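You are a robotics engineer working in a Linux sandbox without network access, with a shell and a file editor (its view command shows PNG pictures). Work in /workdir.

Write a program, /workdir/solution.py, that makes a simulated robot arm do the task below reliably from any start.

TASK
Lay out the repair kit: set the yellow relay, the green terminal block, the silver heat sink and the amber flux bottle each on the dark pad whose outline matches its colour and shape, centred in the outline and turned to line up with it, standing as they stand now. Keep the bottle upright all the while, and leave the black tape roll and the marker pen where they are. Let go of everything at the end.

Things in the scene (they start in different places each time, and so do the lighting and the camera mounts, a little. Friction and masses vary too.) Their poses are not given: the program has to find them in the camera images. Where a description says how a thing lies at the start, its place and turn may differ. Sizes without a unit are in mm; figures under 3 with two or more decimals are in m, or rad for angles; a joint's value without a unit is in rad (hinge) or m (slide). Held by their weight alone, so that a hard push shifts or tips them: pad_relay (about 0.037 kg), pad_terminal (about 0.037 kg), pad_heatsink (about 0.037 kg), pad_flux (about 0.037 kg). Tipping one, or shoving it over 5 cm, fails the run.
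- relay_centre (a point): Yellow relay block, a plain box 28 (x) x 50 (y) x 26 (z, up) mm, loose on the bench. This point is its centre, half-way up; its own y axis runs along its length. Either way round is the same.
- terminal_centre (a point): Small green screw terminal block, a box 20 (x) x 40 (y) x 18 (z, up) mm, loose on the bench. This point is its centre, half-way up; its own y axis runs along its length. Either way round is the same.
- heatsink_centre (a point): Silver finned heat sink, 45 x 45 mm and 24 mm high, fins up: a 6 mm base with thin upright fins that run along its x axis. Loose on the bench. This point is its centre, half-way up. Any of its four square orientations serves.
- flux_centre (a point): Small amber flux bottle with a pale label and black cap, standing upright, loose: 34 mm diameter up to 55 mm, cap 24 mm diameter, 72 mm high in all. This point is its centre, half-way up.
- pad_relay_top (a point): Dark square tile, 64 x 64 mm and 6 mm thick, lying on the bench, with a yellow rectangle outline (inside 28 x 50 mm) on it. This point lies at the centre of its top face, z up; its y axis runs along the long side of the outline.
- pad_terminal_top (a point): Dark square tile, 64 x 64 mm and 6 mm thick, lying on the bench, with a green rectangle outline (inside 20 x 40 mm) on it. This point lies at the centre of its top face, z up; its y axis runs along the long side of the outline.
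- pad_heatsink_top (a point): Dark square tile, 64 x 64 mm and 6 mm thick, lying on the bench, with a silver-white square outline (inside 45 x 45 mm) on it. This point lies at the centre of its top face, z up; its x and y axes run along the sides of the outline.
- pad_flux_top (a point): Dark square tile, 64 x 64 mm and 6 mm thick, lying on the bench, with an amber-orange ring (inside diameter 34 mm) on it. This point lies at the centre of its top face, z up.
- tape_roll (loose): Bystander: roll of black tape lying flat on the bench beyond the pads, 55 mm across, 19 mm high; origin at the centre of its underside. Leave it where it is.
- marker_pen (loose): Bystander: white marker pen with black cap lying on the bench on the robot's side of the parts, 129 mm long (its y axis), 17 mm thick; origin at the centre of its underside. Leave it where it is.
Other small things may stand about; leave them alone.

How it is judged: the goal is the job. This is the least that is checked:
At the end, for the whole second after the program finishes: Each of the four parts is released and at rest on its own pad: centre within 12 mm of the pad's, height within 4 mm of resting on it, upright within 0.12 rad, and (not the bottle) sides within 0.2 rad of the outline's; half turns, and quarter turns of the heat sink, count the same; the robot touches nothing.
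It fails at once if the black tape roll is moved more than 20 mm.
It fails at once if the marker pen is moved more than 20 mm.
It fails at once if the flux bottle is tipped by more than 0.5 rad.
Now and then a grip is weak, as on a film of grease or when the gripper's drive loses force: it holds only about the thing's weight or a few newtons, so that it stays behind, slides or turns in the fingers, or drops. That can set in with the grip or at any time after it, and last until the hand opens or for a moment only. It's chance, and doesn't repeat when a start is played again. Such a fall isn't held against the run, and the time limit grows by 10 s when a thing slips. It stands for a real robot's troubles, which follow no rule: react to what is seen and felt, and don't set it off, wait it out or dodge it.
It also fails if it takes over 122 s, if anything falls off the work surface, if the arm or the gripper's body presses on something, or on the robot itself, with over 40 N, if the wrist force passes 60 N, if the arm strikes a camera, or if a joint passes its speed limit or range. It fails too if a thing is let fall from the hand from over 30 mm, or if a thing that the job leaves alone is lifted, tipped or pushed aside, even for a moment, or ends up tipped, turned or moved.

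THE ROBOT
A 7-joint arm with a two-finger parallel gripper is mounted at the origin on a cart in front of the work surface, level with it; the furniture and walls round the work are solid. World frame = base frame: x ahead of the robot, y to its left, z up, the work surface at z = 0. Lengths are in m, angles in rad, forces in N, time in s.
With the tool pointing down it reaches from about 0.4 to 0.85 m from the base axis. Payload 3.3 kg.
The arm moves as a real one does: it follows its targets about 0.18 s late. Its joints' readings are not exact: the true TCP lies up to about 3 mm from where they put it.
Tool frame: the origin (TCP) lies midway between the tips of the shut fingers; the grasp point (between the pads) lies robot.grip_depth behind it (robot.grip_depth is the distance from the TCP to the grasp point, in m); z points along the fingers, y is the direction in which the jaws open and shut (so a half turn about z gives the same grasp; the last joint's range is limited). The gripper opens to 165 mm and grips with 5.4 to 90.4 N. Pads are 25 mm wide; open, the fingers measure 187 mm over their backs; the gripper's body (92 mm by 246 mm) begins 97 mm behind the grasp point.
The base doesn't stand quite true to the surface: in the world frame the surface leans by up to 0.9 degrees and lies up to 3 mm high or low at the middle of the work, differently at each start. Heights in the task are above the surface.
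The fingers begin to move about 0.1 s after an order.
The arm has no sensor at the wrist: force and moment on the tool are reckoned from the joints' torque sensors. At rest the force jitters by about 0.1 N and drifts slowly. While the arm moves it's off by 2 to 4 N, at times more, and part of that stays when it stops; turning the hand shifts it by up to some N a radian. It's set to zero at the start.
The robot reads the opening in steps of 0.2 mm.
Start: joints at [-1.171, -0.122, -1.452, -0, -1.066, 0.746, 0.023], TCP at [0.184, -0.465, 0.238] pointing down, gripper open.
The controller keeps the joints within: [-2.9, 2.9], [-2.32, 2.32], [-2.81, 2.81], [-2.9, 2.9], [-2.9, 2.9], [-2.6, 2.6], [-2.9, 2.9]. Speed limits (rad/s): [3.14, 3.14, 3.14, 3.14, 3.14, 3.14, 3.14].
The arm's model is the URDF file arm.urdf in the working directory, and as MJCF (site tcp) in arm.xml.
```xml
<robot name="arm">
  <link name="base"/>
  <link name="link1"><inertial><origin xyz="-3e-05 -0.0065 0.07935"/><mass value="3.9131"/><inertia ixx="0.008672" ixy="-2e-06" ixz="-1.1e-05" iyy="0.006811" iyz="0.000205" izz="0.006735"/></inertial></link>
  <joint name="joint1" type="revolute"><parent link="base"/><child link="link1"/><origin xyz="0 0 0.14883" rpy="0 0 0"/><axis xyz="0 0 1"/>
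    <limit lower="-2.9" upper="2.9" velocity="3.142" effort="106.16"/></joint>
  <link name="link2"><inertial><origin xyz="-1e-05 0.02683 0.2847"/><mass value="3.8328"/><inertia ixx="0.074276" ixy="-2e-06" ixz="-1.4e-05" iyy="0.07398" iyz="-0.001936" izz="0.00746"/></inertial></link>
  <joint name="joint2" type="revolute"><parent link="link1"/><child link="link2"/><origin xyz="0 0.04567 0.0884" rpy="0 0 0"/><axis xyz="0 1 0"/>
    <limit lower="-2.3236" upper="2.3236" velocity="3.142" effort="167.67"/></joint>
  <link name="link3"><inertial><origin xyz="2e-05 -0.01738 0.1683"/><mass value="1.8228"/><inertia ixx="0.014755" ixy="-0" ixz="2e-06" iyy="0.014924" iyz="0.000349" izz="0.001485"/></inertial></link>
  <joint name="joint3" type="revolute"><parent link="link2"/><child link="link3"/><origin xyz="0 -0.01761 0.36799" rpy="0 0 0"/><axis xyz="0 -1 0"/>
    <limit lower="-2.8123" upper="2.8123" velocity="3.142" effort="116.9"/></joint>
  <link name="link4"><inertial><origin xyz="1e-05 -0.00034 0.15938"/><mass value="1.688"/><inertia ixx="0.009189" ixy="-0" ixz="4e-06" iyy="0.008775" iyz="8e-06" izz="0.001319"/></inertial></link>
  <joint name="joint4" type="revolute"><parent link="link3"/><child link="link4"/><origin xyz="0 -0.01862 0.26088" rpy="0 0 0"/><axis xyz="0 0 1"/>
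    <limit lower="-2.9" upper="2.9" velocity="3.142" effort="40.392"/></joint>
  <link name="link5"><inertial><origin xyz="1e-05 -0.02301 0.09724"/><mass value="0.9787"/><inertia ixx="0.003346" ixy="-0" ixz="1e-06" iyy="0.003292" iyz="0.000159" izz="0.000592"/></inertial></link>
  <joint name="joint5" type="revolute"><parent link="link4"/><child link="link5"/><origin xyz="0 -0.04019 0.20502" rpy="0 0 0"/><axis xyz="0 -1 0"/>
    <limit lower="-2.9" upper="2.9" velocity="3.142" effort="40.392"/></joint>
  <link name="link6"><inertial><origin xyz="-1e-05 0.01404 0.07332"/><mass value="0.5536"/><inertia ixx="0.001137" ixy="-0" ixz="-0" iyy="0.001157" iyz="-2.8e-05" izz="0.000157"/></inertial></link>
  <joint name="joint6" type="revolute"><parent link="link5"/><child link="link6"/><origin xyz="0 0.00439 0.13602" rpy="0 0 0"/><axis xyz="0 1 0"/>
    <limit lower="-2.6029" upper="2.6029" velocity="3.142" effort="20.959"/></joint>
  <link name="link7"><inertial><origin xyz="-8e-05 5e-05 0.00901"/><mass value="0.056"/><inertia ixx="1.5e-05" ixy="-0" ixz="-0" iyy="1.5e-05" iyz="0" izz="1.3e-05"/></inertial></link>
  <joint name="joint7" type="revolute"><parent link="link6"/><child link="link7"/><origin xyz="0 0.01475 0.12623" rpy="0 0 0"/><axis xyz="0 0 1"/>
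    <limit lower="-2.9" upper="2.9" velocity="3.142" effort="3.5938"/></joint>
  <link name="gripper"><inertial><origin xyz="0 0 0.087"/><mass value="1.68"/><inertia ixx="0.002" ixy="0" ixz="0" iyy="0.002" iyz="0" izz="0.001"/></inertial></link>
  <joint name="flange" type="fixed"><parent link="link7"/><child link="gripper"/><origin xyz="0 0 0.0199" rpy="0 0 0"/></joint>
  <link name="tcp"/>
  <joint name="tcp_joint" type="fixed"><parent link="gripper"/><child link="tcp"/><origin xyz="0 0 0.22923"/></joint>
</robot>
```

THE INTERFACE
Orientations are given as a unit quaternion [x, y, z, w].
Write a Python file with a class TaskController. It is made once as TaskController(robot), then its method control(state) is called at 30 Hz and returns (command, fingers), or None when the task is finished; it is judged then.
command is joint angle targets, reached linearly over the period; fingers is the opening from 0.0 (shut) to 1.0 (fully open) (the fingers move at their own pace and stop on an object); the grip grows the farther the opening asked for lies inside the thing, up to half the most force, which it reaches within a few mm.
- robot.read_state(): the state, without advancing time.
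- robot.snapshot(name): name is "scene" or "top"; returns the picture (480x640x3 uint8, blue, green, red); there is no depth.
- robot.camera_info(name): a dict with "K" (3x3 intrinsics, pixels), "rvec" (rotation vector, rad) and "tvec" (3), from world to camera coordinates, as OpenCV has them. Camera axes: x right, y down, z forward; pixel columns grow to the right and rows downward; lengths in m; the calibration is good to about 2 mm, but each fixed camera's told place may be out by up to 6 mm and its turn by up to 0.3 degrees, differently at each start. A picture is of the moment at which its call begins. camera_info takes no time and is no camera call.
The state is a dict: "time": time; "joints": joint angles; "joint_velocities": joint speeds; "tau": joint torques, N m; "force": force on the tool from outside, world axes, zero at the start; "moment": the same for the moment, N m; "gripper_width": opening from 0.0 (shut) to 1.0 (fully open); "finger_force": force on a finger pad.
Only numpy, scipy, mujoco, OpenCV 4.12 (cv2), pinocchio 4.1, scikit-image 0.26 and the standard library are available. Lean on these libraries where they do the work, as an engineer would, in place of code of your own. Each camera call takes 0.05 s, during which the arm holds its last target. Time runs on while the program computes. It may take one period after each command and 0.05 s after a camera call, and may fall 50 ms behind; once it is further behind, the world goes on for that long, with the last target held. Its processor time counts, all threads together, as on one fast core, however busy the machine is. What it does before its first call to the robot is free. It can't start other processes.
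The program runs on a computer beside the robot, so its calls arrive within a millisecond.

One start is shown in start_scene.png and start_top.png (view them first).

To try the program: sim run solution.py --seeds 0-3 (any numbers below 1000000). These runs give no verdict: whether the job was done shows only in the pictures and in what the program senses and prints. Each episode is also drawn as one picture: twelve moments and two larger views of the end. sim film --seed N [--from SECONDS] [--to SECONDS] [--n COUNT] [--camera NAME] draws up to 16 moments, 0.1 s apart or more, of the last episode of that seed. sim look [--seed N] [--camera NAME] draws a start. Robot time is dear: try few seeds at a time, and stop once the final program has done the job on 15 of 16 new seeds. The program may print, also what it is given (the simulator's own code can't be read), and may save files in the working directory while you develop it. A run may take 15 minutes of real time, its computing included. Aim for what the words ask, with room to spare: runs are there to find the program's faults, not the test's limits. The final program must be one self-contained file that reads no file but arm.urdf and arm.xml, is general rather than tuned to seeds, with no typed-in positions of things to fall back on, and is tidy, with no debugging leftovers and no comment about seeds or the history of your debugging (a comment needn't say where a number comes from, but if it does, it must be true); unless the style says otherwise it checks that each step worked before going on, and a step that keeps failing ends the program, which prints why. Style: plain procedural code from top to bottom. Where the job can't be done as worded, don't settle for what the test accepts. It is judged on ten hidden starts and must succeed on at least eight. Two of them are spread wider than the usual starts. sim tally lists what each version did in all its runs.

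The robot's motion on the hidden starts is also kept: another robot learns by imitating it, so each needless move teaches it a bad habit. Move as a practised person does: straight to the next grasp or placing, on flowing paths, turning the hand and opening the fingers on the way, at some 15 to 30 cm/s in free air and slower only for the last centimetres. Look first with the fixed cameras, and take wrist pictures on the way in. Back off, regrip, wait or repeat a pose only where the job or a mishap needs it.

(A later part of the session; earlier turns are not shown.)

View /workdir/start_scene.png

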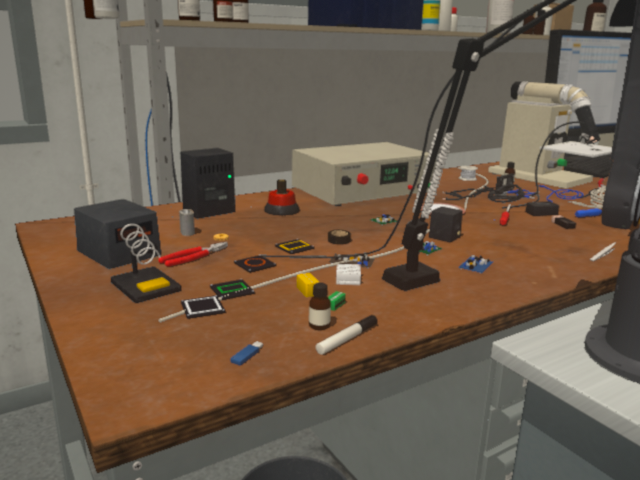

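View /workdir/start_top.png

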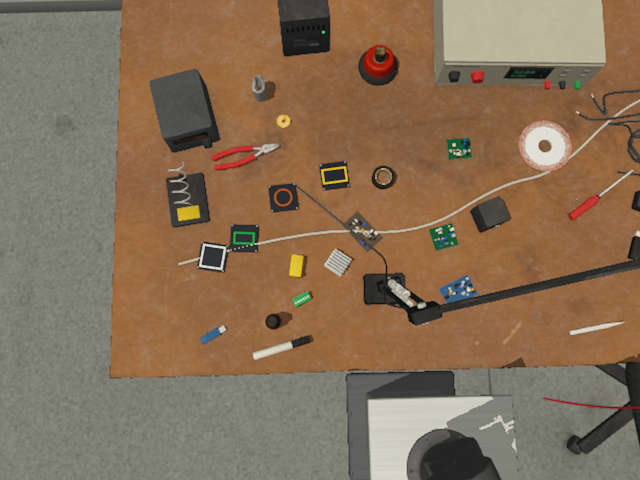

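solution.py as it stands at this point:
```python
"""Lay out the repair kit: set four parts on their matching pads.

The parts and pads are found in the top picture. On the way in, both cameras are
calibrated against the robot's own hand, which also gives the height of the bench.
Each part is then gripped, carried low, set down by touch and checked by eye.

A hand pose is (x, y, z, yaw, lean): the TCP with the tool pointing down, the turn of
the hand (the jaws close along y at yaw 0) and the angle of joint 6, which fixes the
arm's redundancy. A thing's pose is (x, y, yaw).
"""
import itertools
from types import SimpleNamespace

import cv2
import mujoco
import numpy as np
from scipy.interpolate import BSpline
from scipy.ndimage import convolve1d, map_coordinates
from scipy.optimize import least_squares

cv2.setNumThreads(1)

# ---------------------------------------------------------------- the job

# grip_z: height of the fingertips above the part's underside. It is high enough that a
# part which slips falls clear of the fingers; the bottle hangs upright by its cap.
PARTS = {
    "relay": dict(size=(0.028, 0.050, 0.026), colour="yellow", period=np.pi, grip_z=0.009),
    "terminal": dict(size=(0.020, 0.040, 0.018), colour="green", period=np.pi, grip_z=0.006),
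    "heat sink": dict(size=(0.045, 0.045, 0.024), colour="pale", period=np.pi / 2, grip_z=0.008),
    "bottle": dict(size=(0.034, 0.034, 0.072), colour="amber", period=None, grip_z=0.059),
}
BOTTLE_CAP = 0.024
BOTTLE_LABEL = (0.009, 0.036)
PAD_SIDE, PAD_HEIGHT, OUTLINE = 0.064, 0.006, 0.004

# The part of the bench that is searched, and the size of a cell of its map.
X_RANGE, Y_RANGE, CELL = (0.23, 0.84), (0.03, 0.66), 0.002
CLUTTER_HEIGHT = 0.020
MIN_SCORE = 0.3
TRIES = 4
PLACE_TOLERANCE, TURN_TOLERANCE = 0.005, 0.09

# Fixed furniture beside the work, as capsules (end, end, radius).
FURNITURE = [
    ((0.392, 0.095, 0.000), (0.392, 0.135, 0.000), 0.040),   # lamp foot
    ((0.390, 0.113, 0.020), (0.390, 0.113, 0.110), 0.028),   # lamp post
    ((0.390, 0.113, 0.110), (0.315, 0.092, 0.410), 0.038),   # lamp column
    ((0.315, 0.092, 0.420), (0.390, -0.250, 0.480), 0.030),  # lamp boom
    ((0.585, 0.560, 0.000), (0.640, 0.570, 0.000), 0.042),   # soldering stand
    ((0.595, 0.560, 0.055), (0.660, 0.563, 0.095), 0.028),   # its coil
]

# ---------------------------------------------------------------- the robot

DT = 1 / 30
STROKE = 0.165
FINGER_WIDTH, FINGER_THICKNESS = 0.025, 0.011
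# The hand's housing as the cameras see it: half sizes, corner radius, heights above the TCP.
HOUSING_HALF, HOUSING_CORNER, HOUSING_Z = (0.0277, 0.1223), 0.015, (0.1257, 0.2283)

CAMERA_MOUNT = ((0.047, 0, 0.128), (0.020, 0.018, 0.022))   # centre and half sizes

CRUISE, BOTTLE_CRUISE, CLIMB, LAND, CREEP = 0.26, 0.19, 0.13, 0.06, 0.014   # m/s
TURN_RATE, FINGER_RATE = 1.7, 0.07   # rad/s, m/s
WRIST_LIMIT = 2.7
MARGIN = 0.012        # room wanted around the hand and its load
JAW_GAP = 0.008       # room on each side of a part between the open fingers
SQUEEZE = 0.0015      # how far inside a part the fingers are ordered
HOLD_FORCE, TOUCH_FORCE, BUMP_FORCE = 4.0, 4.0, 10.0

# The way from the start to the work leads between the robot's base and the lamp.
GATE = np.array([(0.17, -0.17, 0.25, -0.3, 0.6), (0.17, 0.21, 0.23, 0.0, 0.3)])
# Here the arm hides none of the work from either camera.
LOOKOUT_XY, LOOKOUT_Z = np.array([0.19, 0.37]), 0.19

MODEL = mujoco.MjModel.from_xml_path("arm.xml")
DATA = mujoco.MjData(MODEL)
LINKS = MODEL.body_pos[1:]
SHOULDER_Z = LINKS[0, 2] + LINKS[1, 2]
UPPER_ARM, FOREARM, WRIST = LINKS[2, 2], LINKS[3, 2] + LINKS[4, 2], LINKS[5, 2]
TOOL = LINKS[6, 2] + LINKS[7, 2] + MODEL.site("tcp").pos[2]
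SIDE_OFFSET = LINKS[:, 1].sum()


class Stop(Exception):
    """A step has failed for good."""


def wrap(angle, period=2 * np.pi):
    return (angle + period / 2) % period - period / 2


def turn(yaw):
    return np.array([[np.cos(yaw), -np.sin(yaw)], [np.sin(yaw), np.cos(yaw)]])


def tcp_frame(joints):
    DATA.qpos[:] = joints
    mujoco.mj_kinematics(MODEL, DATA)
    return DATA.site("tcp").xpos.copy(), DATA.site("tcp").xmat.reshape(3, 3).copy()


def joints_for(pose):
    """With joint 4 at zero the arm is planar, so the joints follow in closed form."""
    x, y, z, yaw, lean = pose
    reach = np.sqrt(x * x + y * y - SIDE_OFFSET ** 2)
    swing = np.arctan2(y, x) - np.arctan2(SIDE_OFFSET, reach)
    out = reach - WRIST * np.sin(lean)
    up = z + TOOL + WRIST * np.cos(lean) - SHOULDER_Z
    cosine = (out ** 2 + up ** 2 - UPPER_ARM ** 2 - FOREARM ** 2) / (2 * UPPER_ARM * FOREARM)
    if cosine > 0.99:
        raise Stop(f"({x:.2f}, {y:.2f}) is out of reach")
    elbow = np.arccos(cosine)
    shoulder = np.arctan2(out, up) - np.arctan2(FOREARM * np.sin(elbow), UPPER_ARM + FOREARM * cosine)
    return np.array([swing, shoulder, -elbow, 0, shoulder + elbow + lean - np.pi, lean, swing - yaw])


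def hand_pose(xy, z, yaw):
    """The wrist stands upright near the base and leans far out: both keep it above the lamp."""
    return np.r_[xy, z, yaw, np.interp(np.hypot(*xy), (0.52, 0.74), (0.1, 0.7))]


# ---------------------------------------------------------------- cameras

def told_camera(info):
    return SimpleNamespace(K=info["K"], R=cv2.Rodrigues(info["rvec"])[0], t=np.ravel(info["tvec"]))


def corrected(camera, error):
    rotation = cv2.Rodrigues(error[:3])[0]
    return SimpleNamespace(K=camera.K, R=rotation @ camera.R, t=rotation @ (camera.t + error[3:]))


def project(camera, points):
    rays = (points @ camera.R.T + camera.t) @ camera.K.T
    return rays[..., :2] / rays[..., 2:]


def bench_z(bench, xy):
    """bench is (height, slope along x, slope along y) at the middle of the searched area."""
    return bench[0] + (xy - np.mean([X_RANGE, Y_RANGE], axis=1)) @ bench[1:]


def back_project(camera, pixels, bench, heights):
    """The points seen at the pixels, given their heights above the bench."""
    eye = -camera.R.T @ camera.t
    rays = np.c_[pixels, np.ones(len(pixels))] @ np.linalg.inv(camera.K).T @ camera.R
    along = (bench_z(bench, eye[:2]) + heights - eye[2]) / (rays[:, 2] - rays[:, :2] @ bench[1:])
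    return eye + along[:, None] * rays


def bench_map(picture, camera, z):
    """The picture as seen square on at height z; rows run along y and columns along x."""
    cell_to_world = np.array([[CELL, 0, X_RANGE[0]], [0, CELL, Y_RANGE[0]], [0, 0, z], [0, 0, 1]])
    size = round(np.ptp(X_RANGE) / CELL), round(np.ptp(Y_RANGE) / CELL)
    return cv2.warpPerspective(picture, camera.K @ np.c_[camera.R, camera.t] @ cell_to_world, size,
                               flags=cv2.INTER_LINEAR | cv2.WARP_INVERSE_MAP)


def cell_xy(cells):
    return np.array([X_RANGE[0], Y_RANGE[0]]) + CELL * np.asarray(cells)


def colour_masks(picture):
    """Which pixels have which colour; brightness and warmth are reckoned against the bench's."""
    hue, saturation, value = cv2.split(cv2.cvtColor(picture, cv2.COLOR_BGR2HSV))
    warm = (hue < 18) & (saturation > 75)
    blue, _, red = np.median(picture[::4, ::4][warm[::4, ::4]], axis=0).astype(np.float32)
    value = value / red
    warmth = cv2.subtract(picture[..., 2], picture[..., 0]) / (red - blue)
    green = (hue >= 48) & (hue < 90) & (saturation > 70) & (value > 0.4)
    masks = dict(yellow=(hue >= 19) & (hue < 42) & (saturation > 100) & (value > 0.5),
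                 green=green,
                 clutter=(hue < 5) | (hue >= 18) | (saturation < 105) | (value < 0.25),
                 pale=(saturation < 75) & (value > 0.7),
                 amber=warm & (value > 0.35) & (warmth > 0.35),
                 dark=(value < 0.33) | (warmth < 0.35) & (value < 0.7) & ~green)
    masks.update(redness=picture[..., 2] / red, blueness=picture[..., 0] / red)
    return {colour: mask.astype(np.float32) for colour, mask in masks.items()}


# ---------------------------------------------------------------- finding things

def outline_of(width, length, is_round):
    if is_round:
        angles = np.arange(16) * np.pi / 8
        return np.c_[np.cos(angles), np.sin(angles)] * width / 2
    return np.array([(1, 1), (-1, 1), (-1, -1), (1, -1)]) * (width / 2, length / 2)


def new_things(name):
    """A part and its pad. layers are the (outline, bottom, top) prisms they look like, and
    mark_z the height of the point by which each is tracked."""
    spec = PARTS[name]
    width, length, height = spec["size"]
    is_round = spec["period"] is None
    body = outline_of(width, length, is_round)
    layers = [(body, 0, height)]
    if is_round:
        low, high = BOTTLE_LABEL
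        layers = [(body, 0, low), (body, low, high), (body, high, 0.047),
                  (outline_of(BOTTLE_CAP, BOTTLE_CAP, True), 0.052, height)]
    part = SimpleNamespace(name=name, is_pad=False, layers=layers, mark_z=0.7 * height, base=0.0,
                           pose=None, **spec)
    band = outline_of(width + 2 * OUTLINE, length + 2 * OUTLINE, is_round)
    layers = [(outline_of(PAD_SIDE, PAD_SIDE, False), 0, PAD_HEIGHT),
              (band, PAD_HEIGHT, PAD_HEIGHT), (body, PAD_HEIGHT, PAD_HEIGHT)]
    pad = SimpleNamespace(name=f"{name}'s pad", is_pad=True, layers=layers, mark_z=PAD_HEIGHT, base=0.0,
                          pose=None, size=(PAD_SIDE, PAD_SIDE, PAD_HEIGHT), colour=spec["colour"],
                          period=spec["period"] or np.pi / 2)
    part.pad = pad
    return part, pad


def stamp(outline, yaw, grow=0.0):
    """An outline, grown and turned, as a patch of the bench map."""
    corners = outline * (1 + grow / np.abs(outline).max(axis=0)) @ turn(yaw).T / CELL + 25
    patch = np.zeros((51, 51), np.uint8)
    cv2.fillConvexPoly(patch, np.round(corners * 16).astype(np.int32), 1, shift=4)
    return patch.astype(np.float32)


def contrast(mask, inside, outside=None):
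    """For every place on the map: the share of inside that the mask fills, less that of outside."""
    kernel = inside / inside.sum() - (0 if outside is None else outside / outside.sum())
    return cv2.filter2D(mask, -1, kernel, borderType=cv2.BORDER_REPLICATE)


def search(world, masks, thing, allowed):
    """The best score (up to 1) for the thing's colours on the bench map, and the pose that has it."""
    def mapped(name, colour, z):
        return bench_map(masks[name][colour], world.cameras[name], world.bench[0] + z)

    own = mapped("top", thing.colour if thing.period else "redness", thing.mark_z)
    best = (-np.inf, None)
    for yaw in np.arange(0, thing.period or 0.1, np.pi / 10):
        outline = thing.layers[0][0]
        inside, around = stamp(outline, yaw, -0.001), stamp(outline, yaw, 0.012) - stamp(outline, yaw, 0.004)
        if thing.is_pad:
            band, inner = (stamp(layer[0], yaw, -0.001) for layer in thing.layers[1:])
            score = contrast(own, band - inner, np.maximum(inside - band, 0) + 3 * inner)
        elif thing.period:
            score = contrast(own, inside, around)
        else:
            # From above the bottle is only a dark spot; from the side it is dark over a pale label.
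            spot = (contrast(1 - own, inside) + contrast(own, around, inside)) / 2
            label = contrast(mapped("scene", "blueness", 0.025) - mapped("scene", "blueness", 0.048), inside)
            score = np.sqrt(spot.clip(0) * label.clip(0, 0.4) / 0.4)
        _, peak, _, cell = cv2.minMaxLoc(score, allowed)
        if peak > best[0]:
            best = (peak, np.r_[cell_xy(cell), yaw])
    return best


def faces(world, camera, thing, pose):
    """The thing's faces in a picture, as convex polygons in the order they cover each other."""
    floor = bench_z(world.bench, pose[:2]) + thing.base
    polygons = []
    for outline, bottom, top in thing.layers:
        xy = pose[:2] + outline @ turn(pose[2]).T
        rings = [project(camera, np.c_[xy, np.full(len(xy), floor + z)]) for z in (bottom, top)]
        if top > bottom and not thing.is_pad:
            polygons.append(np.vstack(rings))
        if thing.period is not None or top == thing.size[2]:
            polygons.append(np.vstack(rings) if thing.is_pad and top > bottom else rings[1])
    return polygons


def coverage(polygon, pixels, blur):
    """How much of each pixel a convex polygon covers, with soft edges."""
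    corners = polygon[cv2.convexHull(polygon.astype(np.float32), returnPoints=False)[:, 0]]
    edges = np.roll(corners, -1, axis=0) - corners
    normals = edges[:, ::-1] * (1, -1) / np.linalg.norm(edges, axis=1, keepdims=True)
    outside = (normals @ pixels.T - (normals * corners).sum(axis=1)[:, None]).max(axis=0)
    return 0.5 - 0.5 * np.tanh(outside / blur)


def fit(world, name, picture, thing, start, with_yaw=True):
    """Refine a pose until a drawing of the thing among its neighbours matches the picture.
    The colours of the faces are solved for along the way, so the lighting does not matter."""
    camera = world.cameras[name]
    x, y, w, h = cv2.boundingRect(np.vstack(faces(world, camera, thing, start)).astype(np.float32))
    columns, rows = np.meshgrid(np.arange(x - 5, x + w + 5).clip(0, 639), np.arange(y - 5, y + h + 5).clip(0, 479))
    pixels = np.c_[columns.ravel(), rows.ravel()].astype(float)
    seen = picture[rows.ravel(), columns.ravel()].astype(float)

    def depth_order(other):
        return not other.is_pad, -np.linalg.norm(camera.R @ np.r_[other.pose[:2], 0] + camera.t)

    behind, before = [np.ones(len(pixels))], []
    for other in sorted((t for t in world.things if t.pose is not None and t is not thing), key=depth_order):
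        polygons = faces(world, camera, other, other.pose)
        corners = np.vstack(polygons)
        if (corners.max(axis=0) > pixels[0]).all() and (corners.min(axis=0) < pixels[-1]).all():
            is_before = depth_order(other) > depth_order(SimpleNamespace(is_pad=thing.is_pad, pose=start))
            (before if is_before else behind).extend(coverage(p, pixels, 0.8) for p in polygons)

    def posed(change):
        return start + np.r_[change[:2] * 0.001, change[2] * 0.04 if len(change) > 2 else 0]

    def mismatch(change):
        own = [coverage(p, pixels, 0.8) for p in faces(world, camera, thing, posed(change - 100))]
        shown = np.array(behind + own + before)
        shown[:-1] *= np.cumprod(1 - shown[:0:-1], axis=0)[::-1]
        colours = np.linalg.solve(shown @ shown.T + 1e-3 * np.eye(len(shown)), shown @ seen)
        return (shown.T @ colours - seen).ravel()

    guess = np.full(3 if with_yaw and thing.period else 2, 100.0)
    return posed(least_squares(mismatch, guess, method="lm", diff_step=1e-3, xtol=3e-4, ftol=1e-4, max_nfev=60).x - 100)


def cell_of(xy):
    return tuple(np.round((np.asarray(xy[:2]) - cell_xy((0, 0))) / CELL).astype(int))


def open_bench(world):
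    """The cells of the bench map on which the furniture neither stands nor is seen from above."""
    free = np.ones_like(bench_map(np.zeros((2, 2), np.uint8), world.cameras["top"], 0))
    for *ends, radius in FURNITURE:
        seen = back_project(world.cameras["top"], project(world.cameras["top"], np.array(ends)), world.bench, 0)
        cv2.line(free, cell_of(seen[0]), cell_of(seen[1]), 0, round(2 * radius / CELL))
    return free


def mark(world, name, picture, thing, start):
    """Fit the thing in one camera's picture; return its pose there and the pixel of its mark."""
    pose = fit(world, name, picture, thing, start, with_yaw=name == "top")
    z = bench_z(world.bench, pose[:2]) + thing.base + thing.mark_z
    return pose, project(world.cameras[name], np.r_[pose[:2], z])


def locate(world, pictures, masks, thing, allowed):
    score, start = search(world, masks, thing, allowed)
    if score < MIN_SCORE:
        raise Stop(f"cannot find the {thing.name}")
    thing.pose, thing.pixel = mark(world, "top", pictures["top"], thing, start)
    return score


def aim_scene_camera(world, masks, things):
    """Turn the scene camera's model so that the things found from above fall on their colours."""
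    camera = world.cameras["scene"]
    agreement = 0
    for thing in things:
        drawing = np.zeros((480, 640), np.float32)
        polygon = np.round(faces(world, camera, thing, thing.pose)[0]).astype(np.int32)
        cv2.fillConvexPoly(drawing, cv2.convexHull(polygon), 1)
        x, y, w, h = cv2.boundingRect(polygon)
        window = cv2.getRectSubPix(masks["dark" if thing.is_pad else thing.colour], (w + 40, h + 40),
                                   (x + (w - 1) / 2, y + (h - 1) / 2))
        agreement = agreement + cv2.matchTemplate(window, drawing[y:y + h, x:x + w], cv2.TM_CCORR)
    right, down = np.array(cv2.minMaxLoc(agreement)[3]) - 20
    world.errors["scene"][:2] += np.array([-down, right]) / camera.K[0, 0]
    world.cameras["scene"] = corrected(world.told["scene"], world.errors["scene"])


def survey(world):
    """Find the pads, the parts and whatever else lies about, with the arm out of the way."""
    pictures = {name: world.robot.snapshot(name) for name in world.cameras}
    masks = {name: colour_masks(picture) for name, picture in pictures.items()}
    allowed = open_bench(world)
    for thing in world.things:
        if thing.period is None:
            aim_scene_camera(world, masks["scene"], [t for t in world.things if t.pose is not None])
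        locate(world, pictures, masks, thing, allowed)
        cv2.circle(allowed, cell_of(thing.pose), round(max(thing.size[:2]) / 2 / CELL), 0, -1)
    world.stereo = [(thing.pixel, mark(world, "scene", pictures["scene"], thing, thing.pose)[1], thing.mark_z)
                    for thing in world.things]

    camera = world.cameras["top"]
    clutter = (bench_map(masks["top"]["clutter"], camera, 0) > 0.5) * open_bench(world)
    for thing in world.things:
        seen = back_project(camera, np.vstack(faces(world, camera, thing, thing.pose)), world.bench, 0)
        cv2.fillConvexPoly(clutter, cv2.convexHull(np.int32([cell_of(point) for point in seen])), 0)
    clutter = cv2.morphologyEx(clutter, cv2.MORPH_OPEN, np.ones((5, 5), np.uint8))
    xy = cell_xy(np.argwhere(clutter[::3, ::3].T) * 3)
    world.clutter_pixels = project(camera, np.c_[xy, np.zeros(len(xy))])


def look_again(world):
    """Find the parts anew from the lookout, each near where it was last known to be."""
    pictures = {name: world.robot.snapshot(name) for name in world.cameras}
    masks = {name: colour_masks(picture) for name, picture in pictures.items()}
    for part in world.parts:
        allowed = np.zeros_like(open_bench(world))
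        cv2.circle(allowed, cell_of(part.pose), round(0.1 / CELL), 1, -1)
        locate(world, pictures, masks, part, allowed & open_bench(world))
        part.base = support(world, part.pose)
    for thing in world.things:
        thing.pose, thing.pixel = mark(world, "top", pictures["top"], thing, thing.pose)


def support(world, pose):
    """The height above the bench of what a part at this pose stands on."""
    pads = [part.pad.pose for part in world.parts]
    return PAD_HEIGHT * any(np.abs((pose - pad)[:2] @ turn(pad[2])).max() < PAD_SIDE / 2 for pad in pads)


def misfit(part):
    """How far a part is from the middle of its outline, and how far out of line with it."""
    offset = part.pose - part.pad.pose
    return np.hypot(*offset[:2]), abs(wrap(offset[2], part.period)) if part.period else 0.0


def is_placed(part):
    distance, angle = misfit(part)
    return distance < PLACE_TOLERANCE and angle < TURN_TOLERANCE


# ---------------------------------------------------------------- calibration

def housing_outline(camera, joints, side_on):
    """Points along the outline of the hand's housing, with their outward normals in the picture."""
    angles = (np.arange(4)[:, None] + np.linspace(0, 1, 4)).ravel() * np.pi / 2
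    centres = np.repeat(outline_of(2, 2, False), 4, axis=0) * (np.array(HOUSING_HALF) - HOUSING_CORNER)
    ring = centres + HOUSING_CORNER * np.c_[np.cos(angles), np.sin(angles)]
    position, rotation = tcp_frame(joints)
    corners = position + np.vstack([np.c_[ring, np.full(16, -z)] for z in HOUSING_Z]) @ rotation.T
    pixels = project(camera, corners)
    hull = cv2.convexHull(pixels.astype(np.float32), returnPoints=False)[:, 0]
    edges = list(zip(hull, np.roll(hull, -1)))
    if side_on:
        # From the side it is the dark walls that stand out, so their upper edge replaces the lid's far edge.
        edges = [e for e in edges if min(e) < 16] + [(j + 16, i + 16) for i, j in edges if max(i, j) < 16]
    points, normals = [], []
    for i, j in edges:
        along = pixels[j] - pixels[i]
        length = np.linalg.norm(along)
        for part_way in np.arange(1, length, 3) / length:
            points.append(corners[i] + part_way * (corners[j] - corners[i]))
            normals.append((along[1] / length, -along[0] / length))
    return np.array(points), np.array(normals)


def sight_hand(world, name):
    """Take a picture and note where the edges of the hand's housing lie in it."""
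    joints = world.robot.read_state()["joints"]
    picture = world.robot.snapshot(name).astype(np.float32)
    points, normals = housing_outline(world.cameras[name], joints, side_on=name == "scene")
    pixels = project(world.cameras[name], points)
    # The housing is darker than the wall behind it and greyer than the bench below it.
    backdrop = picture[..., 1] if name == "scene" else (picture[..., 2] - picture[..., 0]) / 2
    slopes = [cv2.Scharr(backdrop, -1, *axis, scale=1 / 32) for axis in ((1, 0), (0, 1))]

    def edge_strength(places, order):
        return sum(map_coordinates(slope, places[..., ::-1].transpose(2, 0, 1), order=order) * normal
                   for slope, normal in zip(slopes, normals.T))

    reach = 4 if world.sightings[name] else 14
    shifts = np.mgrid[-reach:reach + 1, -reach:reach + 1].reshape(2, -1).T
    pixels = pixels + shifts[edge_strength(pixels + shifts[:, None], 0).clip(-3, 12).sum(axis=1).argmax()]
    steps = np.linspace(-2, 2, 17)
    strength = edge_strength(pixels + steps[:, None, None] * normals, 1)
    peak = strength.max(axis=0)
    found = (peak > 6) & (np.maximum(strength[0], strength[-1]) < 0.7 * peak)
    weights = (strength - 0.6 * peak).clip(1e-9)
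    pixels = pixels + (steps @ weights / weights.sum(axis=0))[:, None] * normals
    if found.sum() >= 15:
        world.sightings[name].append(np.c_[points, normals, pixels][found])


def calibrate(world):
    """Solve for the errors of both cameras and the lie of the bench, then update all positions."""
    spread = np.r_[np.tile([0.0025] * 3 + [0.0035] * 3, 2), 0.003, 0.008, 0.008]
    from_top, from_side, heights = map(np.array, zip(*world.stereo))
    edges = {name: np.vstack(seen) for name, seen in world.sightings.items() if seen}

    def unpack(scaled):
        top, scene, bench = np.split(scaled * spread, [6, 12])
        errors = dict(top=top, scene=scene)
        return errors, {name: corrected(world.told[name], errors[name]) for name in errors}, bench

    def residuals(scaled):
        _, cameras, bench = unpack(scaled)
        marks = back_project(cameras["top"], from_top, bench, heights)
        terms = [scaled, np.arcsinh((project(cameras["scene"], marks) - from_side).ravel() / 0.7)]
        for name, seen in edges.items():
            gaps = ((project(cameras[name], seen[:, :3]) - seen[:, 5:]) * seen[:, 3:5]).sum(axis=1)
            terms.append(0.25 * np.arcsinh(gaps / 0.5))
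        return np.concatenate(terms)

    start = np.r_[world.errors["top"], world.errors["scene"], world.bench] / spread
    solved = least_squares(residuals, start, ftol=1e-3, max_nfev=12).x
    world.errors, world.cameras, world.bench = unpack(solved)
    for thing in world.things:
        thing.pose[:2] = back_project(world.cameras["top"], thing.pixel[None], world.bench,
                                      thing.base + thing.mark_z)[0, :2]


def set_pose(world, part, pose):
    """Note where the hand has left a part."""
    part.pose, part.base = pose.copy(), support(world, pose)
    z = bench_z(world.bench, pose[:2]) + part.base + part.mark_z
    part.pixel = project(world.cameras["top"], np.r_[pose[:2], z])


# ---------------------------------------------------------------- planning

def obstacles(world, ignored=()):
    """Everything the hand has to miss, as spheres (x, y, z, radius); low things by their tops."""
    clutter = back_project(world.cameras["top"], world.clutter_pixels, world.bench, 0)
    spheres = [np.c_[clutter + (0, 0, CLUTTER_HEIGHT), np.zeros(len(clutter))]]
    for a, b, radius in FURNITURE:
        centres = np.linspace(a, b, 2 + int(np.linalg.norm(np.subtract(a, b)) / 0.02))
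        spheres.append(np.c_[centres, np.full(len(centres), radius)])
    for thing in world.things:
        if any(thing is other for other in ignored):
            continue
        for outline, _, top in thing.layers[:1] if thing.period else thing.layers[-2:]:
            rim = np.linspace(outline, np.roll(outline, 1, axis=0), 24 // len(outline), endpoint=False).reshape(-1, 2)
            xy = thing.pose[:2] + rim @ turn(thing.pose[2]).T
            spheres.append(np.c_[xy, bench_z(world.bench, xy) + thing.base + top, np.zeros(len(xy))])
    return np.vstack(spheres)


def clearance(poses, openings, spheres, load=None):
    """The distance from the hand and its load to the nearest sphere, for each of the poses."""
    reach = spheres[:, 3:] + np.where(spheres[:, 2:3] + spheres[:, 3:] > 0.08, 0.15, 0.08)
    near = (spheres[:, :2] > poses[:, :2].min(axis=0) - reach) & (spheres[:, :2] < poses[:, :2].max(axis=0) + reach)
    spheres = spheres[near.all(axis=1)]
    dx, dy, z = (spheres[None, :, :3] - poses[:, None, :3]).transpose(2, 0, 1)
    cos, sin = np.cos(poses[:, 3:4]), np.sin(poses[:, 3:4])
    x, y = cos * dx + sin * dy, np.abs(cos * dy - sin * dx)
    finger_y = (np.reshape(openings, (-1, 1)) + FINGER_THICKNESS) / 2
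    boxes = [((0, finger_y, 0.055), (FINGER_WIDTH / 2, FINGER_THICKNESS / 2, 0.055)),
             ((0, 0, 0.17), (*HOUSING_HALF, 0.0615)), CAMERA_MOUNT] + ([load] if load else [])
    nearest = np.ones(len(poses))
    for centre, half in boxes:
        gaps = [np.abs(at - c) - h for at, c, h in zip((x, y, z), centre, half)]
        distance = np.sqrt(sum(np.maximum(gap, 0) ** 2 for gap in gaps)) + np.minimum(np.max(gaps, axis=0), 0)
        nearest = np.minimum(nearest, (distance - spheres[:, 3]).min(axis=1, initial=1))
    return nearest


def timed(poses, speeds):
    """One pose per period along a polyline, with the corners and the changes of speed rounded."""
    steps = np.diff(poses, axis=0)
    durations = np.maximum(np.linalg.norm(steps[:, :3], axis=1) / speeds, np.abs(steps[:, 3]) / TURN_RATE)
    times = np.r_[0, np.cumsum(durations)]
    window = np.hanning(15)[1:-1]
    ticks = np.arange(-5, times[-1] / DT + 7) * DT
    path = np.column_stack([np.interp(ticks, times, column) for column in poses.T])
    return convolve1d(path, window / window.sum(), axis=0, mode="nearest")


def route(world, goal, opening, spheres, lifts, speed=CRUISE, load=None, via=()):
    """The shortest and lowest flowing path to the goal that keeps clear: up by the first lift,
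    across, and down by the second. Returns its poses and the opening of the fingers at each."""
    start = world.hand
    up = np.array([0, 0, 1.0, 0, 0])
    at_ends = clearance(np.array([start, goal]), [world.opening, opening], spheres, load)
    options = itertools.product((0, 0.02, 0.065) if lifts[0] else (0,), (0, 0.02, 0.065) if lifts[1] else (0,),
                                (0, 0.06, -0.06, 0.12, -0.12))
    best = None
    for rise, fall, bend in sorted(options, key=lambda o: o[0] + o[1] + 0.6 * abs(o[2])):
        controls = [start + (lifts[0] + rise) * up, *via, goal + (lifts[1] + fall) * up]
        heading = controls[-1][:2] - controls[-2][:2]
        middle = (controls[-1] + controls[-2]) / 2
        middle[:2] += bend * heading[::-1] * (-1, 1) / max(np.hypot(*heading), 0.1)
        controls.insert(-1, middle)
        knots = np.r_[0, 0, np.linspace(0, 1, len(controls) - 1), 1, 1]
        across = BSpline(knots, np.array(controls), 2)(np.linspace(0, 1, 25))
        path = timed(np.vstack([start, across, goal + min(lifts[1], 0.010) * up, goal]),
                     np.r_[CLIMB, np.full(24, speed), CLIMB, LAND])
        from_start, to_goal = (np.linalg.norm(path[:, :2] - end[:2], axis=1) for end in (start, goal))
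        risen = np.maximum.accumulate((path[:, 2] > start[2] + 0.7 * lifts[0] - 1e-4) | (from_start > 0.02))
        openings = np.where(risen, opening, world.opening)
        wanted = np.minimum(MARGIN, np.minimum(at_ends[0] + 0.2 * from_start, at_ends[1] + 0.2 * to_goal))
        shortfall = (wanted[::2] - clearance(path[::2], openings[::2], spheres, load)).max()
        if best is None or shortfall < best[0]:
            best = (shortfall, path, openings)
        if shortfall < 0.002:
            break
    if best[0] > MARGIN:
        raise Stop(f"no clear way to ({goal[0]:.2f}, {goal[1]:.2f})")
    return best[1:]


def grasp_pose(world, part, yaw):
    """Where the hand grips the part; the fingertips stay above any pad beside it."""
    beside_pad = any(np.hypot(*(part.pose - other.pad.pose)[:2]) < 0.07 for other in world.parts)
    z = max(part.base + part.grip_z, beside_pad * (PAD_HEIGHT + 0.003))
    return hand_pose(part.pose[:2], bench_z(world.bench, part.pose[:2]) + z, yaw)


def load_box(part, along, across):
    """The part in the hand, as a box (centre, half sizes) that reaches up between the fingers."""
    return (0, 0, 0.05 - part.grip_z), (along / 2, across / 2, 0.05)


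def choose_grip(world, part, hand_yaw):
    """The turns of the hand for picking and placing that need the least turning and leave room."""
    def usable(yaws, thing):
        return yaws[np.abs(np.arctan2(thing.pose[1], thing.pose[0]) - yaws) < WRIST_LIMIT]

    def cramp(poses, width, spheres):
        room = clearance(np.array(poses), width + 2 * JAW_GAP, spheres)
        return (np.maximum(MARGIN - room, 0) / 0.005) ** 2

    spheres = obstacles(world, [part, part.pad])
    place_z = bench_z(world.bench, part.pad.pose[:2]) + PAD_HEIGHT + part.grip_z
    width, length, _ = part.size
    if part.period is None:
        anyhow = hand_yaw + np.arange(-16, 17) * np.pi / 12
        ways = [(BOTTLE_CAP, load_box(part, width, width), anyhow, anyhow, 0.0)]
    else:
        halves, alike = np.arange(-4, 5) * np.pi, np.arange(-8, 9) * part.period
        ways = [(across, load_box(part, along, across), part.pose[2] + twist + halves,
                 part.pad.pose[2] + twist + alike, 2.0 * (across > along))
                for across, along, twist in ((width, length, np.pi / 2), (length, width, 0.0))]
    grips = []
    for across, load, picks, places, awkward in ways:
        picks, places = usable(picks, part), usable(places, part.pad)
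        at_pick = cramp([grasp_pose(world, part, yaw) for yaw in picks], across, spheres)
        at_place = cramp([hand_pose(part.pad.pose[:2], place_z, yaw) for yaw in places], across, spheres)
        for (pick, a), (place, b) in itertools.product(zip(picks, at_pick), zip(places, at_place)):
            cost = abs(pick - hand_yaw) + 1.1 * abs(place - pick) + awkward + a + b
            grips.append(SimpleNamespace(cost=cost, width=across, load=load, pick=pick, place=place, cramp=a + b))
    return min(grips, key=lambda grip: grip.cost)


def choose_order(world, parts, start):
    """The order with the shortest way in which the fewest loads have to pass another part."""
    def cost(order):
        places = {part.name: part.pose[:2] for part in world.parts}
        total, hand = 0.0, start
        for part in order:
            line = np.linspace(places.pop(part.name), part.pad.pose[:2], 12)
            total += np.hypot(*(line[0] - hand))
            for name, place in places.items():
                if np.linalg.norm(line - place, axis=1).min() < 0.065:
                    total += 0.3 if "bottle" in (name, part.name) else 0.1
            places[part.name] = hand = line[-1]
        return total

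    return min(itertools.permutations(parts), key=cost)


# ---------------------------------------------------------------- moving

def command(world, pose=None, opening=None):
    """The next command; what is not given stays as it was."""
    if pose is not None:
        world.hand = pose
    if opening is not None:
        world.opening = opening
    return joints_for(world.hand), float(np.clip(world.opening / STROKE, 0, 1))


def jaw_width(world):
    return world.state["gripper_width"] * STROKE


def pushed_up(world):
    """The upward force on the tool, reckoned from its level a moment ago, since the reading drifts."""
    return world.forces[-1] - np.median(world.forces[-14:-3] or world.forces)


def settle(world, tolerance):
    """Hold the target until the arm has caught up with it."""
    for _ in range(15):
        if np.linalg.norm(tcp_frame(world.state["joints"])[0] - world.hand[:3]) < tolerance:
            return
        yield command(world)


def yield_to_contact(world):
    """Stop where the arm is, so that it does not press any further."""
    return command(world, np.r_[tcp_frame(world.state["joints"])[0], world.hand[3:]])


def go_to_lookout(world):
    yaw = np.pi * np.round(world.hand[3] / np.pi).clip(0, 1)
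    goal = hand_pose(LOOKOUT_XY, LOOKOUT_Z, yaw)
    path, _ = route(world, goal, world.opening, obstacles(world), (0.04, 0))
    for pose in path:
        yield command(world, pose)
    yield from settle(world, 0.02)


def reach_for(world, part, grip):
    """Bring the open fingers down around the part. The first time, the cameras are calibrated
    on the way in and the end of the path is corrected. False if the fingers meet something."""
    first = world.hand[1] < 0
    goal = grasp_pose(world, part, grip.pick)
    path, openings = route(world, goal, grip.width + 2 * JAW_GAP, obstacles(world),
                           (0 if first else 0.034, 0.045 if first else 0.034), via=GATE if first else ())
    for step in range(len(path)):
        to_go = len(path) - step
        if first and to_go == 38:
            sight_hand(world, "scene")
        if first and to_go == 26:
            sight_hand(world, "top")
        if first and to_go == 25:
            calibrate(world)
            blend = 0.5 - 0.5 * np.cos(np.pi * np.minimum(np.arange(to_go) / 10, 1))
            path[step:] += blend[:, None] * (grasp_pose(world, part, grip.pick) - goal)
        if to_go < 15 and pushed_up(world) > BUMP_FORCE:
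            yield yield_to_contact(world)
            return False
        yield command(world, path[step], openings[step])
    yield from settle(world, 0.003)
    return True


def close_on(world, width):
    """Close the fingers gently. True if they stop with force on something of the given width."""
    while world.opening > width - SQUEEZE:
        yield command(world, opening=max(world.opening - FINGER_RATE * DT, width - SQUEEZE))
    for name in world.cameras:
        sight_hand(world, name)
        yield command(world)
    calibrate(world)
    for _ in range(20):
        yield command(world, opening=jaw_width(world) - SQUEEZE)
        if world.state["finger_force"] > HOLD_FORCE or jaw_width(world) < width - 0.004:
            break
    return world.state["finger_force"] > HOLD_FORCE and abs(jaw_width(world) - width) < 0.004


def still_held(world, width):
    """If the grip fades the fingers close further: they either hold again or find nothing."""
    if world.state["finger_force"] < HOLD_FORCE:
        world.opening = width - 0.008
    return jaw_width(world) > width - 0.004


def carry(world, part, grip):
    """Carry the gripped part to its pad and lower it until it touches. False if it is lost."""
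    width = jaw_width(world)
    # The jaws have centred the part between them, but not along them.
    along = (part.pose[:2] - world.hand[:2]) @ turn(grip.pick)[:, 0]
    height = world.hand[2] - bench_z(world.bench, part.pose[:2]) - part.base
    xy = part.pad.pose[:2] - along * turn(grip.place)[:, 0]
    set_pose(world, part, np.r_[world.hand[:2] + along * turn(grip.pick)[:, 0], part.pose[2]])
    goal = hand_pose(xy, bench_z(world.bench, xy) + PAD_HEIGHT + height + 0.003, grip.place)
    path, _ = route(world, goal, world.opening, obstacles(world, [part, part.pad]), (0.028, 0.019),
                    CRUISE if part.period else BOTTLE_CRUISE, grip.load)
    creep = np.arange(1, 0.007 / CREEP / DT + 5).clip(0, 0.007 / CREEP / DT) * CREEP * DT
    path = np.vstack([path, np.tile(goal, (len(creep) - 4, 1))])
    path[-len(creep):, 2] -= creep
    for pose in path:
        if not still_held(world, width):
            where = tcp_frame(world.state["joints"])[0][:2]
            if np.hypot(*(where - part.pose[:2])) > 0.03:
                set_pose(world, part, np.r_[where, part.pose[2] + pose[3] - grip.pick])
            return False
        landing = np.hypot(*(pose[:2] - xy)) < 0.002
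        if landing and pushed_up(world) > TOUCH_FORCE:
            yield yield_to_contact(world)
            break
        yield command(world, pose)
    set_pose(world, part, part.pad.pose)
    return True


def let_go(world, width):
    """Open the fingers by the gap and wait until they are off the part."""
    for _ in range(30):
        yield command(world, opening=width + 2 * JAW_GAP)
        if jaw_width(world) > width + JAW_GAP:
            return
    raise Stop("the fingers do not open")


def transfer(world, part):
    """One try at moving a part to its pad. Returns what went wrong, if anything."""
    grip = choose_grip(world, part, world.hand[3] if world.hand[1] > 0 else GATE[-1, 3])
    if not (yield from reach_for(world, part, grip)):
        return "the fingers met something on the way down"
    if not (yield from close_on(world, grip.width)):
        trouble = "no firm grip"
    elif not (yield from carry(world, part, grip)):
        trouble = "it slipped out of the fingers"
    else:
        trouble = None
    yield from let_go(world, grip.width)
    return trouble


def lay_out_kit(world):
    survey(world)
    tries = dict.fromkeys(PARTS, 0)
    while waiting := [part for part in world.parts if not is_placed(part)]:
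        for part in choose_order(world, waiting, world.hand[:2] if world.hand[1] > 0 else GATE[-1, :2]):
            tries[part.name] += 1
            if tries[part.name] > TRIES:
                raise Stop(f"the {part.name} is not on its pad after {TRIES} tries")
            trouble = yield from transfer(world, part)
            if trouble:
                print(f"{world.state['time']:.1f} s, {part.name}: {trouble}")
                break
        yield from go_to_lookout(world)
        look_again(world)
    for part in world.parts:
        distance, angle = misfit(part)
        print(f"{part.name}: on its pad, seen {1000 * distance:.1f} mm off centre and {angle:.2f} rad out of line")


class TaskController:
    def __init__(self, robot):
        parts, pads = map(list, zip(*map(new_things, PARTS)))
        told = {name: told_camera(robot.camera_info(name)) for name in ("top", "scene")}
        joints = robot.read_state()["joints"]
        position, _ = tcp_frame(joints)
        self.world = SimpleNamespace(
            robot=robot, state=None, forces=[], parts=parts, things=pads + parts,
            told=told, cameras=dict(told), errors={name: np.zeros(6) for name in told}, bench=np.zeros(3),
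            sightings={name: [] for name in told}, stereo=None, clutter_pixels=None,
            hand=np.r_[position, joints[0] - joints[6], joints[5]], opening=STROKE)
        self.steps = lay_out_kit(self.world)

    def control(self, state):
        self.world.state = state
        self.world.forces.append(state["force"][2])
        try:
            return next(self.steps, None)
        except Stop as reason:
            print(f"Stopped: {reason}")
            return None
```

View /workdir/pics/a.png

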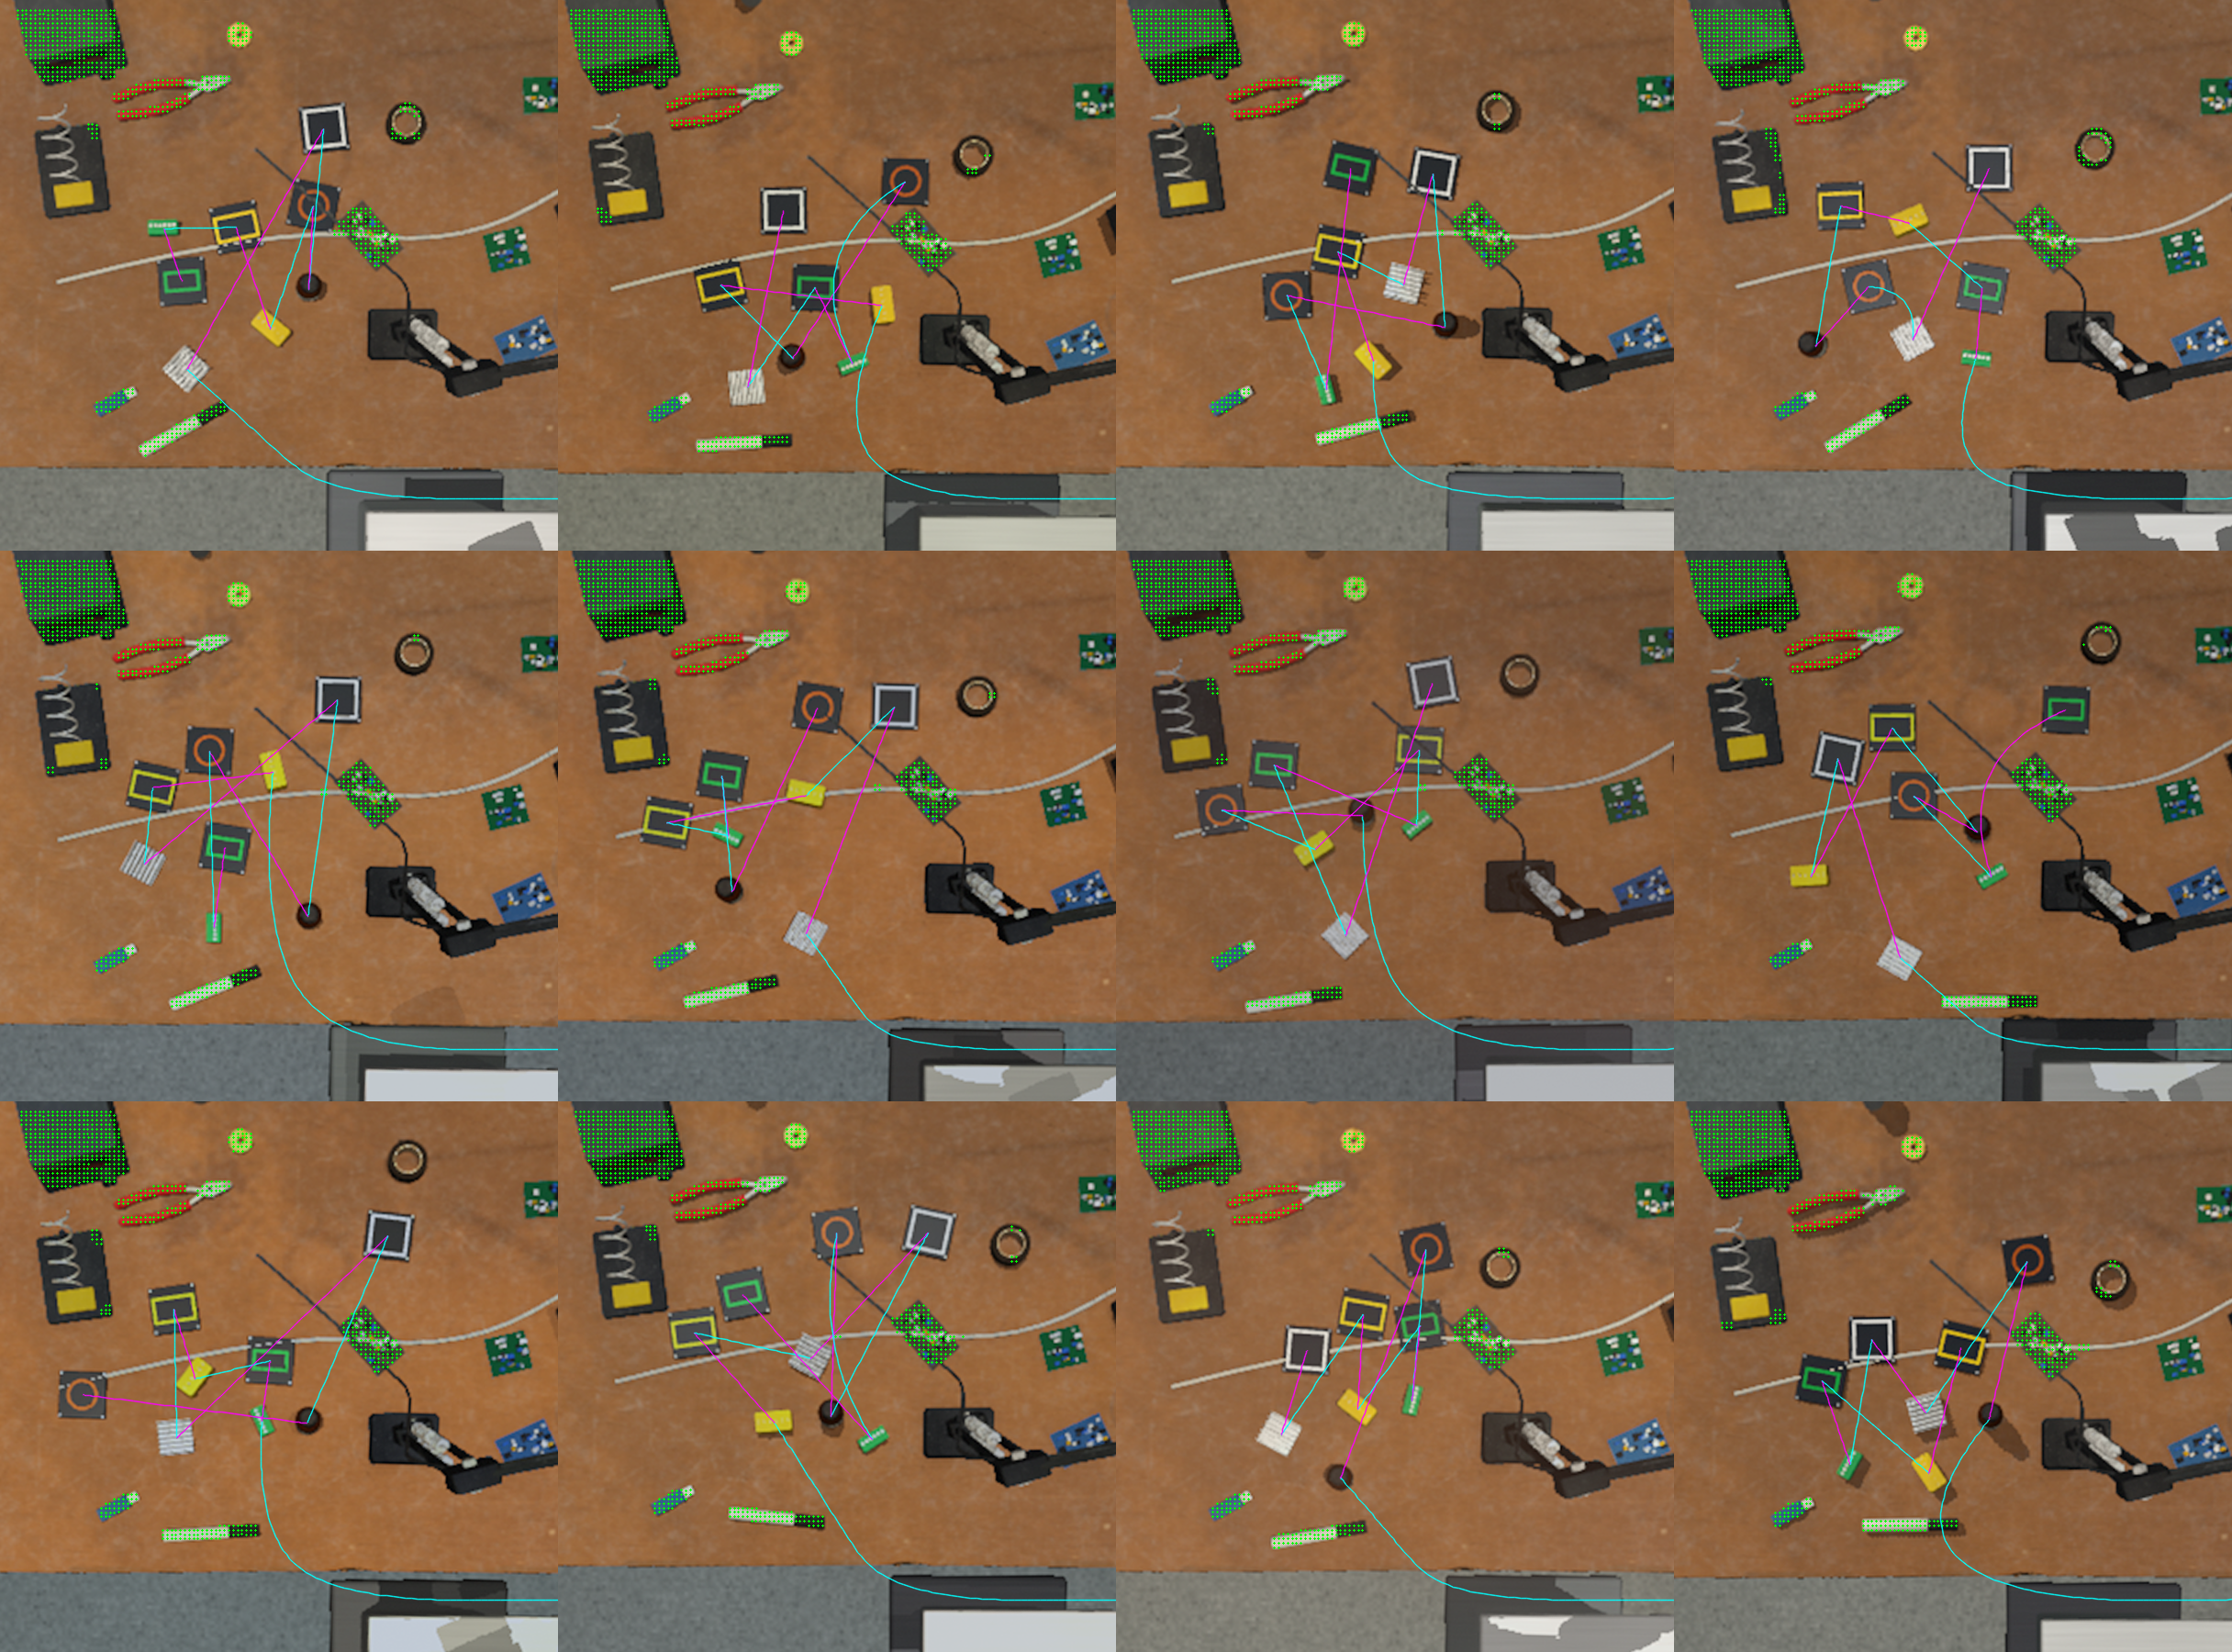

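```bash
cd /workdir; python3 - <<'E'
s=open('solution.py').read()
s=s.replace("""    clutter = cv2.morphologyEx(clutter, cv2.MORPH_OPEN, np.ones((5, 5), np.uint8))
    xy = cell_xy(np.argwhere(clutter[::3, ::3].T) * 3)""","""    # Rings count as solid; flat cables do not count.
    clutter = binary_opening(remove_small_holes(clutter > 0, max_size=400), np.ones((5, 5)))
    xy = cell_xy(np.argwhere(clutter[::3, ::3].T) * 3)""")
s=s.replace("import convolve1d,","import binary_opening, convolve1d,").replace("import least_squares\n","import least_squares\nfrom skimage.morphology import remove_small_holes\n")
open('solution.py','w').write(s)
E
OMP_NUM_THREADS=1 python3 dry.py | cut -c1-200 | head -3
cat > tail.py <<'E'

import pickle, copy, hashlib
_TC=TaskController
class _R:
    def __init__(s,r,o): s.r=r; s.o=o
    def read_state(s): return s.r.read_state()
    def camera_info(s,c): return s.r.camera_info(c)
    def snapshot(s,c):
        st=s.r.read_state(); im=s.r.snapshot(c); w=s.o.world
        s.o.pics.append((c,im,st,copy.deepcopy({k:v for k,v in vars(w).items() if k not in('robot','forces')}) if 0 else ([None if t.pose is None else (t.pose.copy(),t.base) for t in w.things],dict(w.errors),w.bench.copy())))
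        return im
class TaskController(_TC):
    def __init__(s,robot):
        s.pics=[];s.log=[];super().__init__(_R(robot,s))
    def control(s,st):
        try: c=super().control(st)
        except Exception:
            import traceback; print(traceback.format_exc()); c=None
        g=s.steps
        while getattr(g,'gi_yieldfrom',None) is not None: g=g.gi_yieldfrom
        s.log.append((st,c,g.__name__,s.world.hand.copy()))
        if c is None:
            w=s.world; w.robot=None; h=hashlib.md5(s.pics[0][1].tobytes()).hexdigest()[:6]
            pickle.dump((s.log,s.pics,w),open(f'data/r_{h}.pk','wb')); print('LOG',h,'bench',(w.bench*1000).round(1),[[len(x) for x in v] for v in w.sightings.values()])
        return c
E
cat > dev.sh <<'E'
cat solution.py tail.py > dev.py; sim run dev.py --seeds $1 | tee out.txt
python3 - <<'P'
import re,os
for m in re.finditer(r'seed (\d+): (?:(?!\nseed \d+:).)*?LOG (\w+)',open('out.txt').read(),re.S): os.replace(f'data/r_{m[2]}.pk',f'data/run{m[1]}.pk')
P
E
bash dev.sh 0-1
```

```text
0 0.45  | heat w45 y-0.7>-1.5 c8,14 h28 t3,1 | bott w24 y-1.5>-1.5 c8,13 h28 t3,1 | rela w28 y0.9>1.8 c8,30 h28 t3,1 | term w20 y1.6>1.7 c8,38 h28 t3,1 T16 arm49 qv1.8
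1 0.43  | rela w50 y-1.4>0.2 c8,13 h28 t5,1 | bott w24 y0.2>0.2 c8,23 h45 t3,2 | term w20 y-1.2>-1.6 c8,43 h28 t10,1 | heat w45 y-1.5>-1.6 c8,11 h45 t3,2 T17 arm58 qv1.7
2 0.43  | rela w28 y0.7>1.4 c8,14 h28 t5,1 | heat w45 y1.3>1.4 c8,16 h44 t3,1 | bott w24 y1.4>1.4 c8,21 h28 t3,1 | term w20 y0.3>1.3 c8,16 h48 t3,3 T17 arm56 qv1.9
seed 0: ran (30.52 s, 0.96 s of it while the program computed)
  peaks (forces smoothed over 0.04 s; joint_speed as a share of its limit): {'wrist_N': 7.38, 'joint_speed': 0.54}
  printed:
    12.0 s, bottle: it slipped out of the fingers
    relay: on its pad, seen 1.7 mm off centre and 0.00 rad out of line
    terminal: on its pad, seen 1.5 mm off centre and 0.03 rad out of line
    heat sink: on its pad, seen 2.1 mm off centre and 0.02 rad out of line
    bottle: on its pad, seen 1.7 mm off centre and 0.00 rad out of line
    LOG 147ddd bench [ 2.  -1.7  2.4] [[54, 51, 43, 44, 28, 42], [134, 136, 94, 81, 80, 97]]
seed 1: ran (26.57 s, 0.8 s of it while the program computed)
  peaks (forces smoothed over 0.04 s; joint_speed as a share of its limit): {'wrist_N': 11.5, 'joint_speed': 0.53}
  printed:
    relay: on its pad, seen 3.8 mm off centre and 0.00 rad out of line
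    terminal: on its pad, seen 1.4 mm off centre and 0.02 rad out of line
    heat sink: on its pad, seen 3.8 mm off centre and 0.02 rad out of line
    bottle: on its pad, seen 2.5 mm off centre and 0.00 rad out of line
    LOG 2eb3fb bench [-0.1 -6.1 -0.1] [[57, 45, 49, 50, 35], [117, 104, 117, 127, 124]]
seed 0 drawn, picture: /workdir/pics/film_23_0.png
seed 1 drawn, picture: /workdir/pics/film_23_1.png
2 run
```

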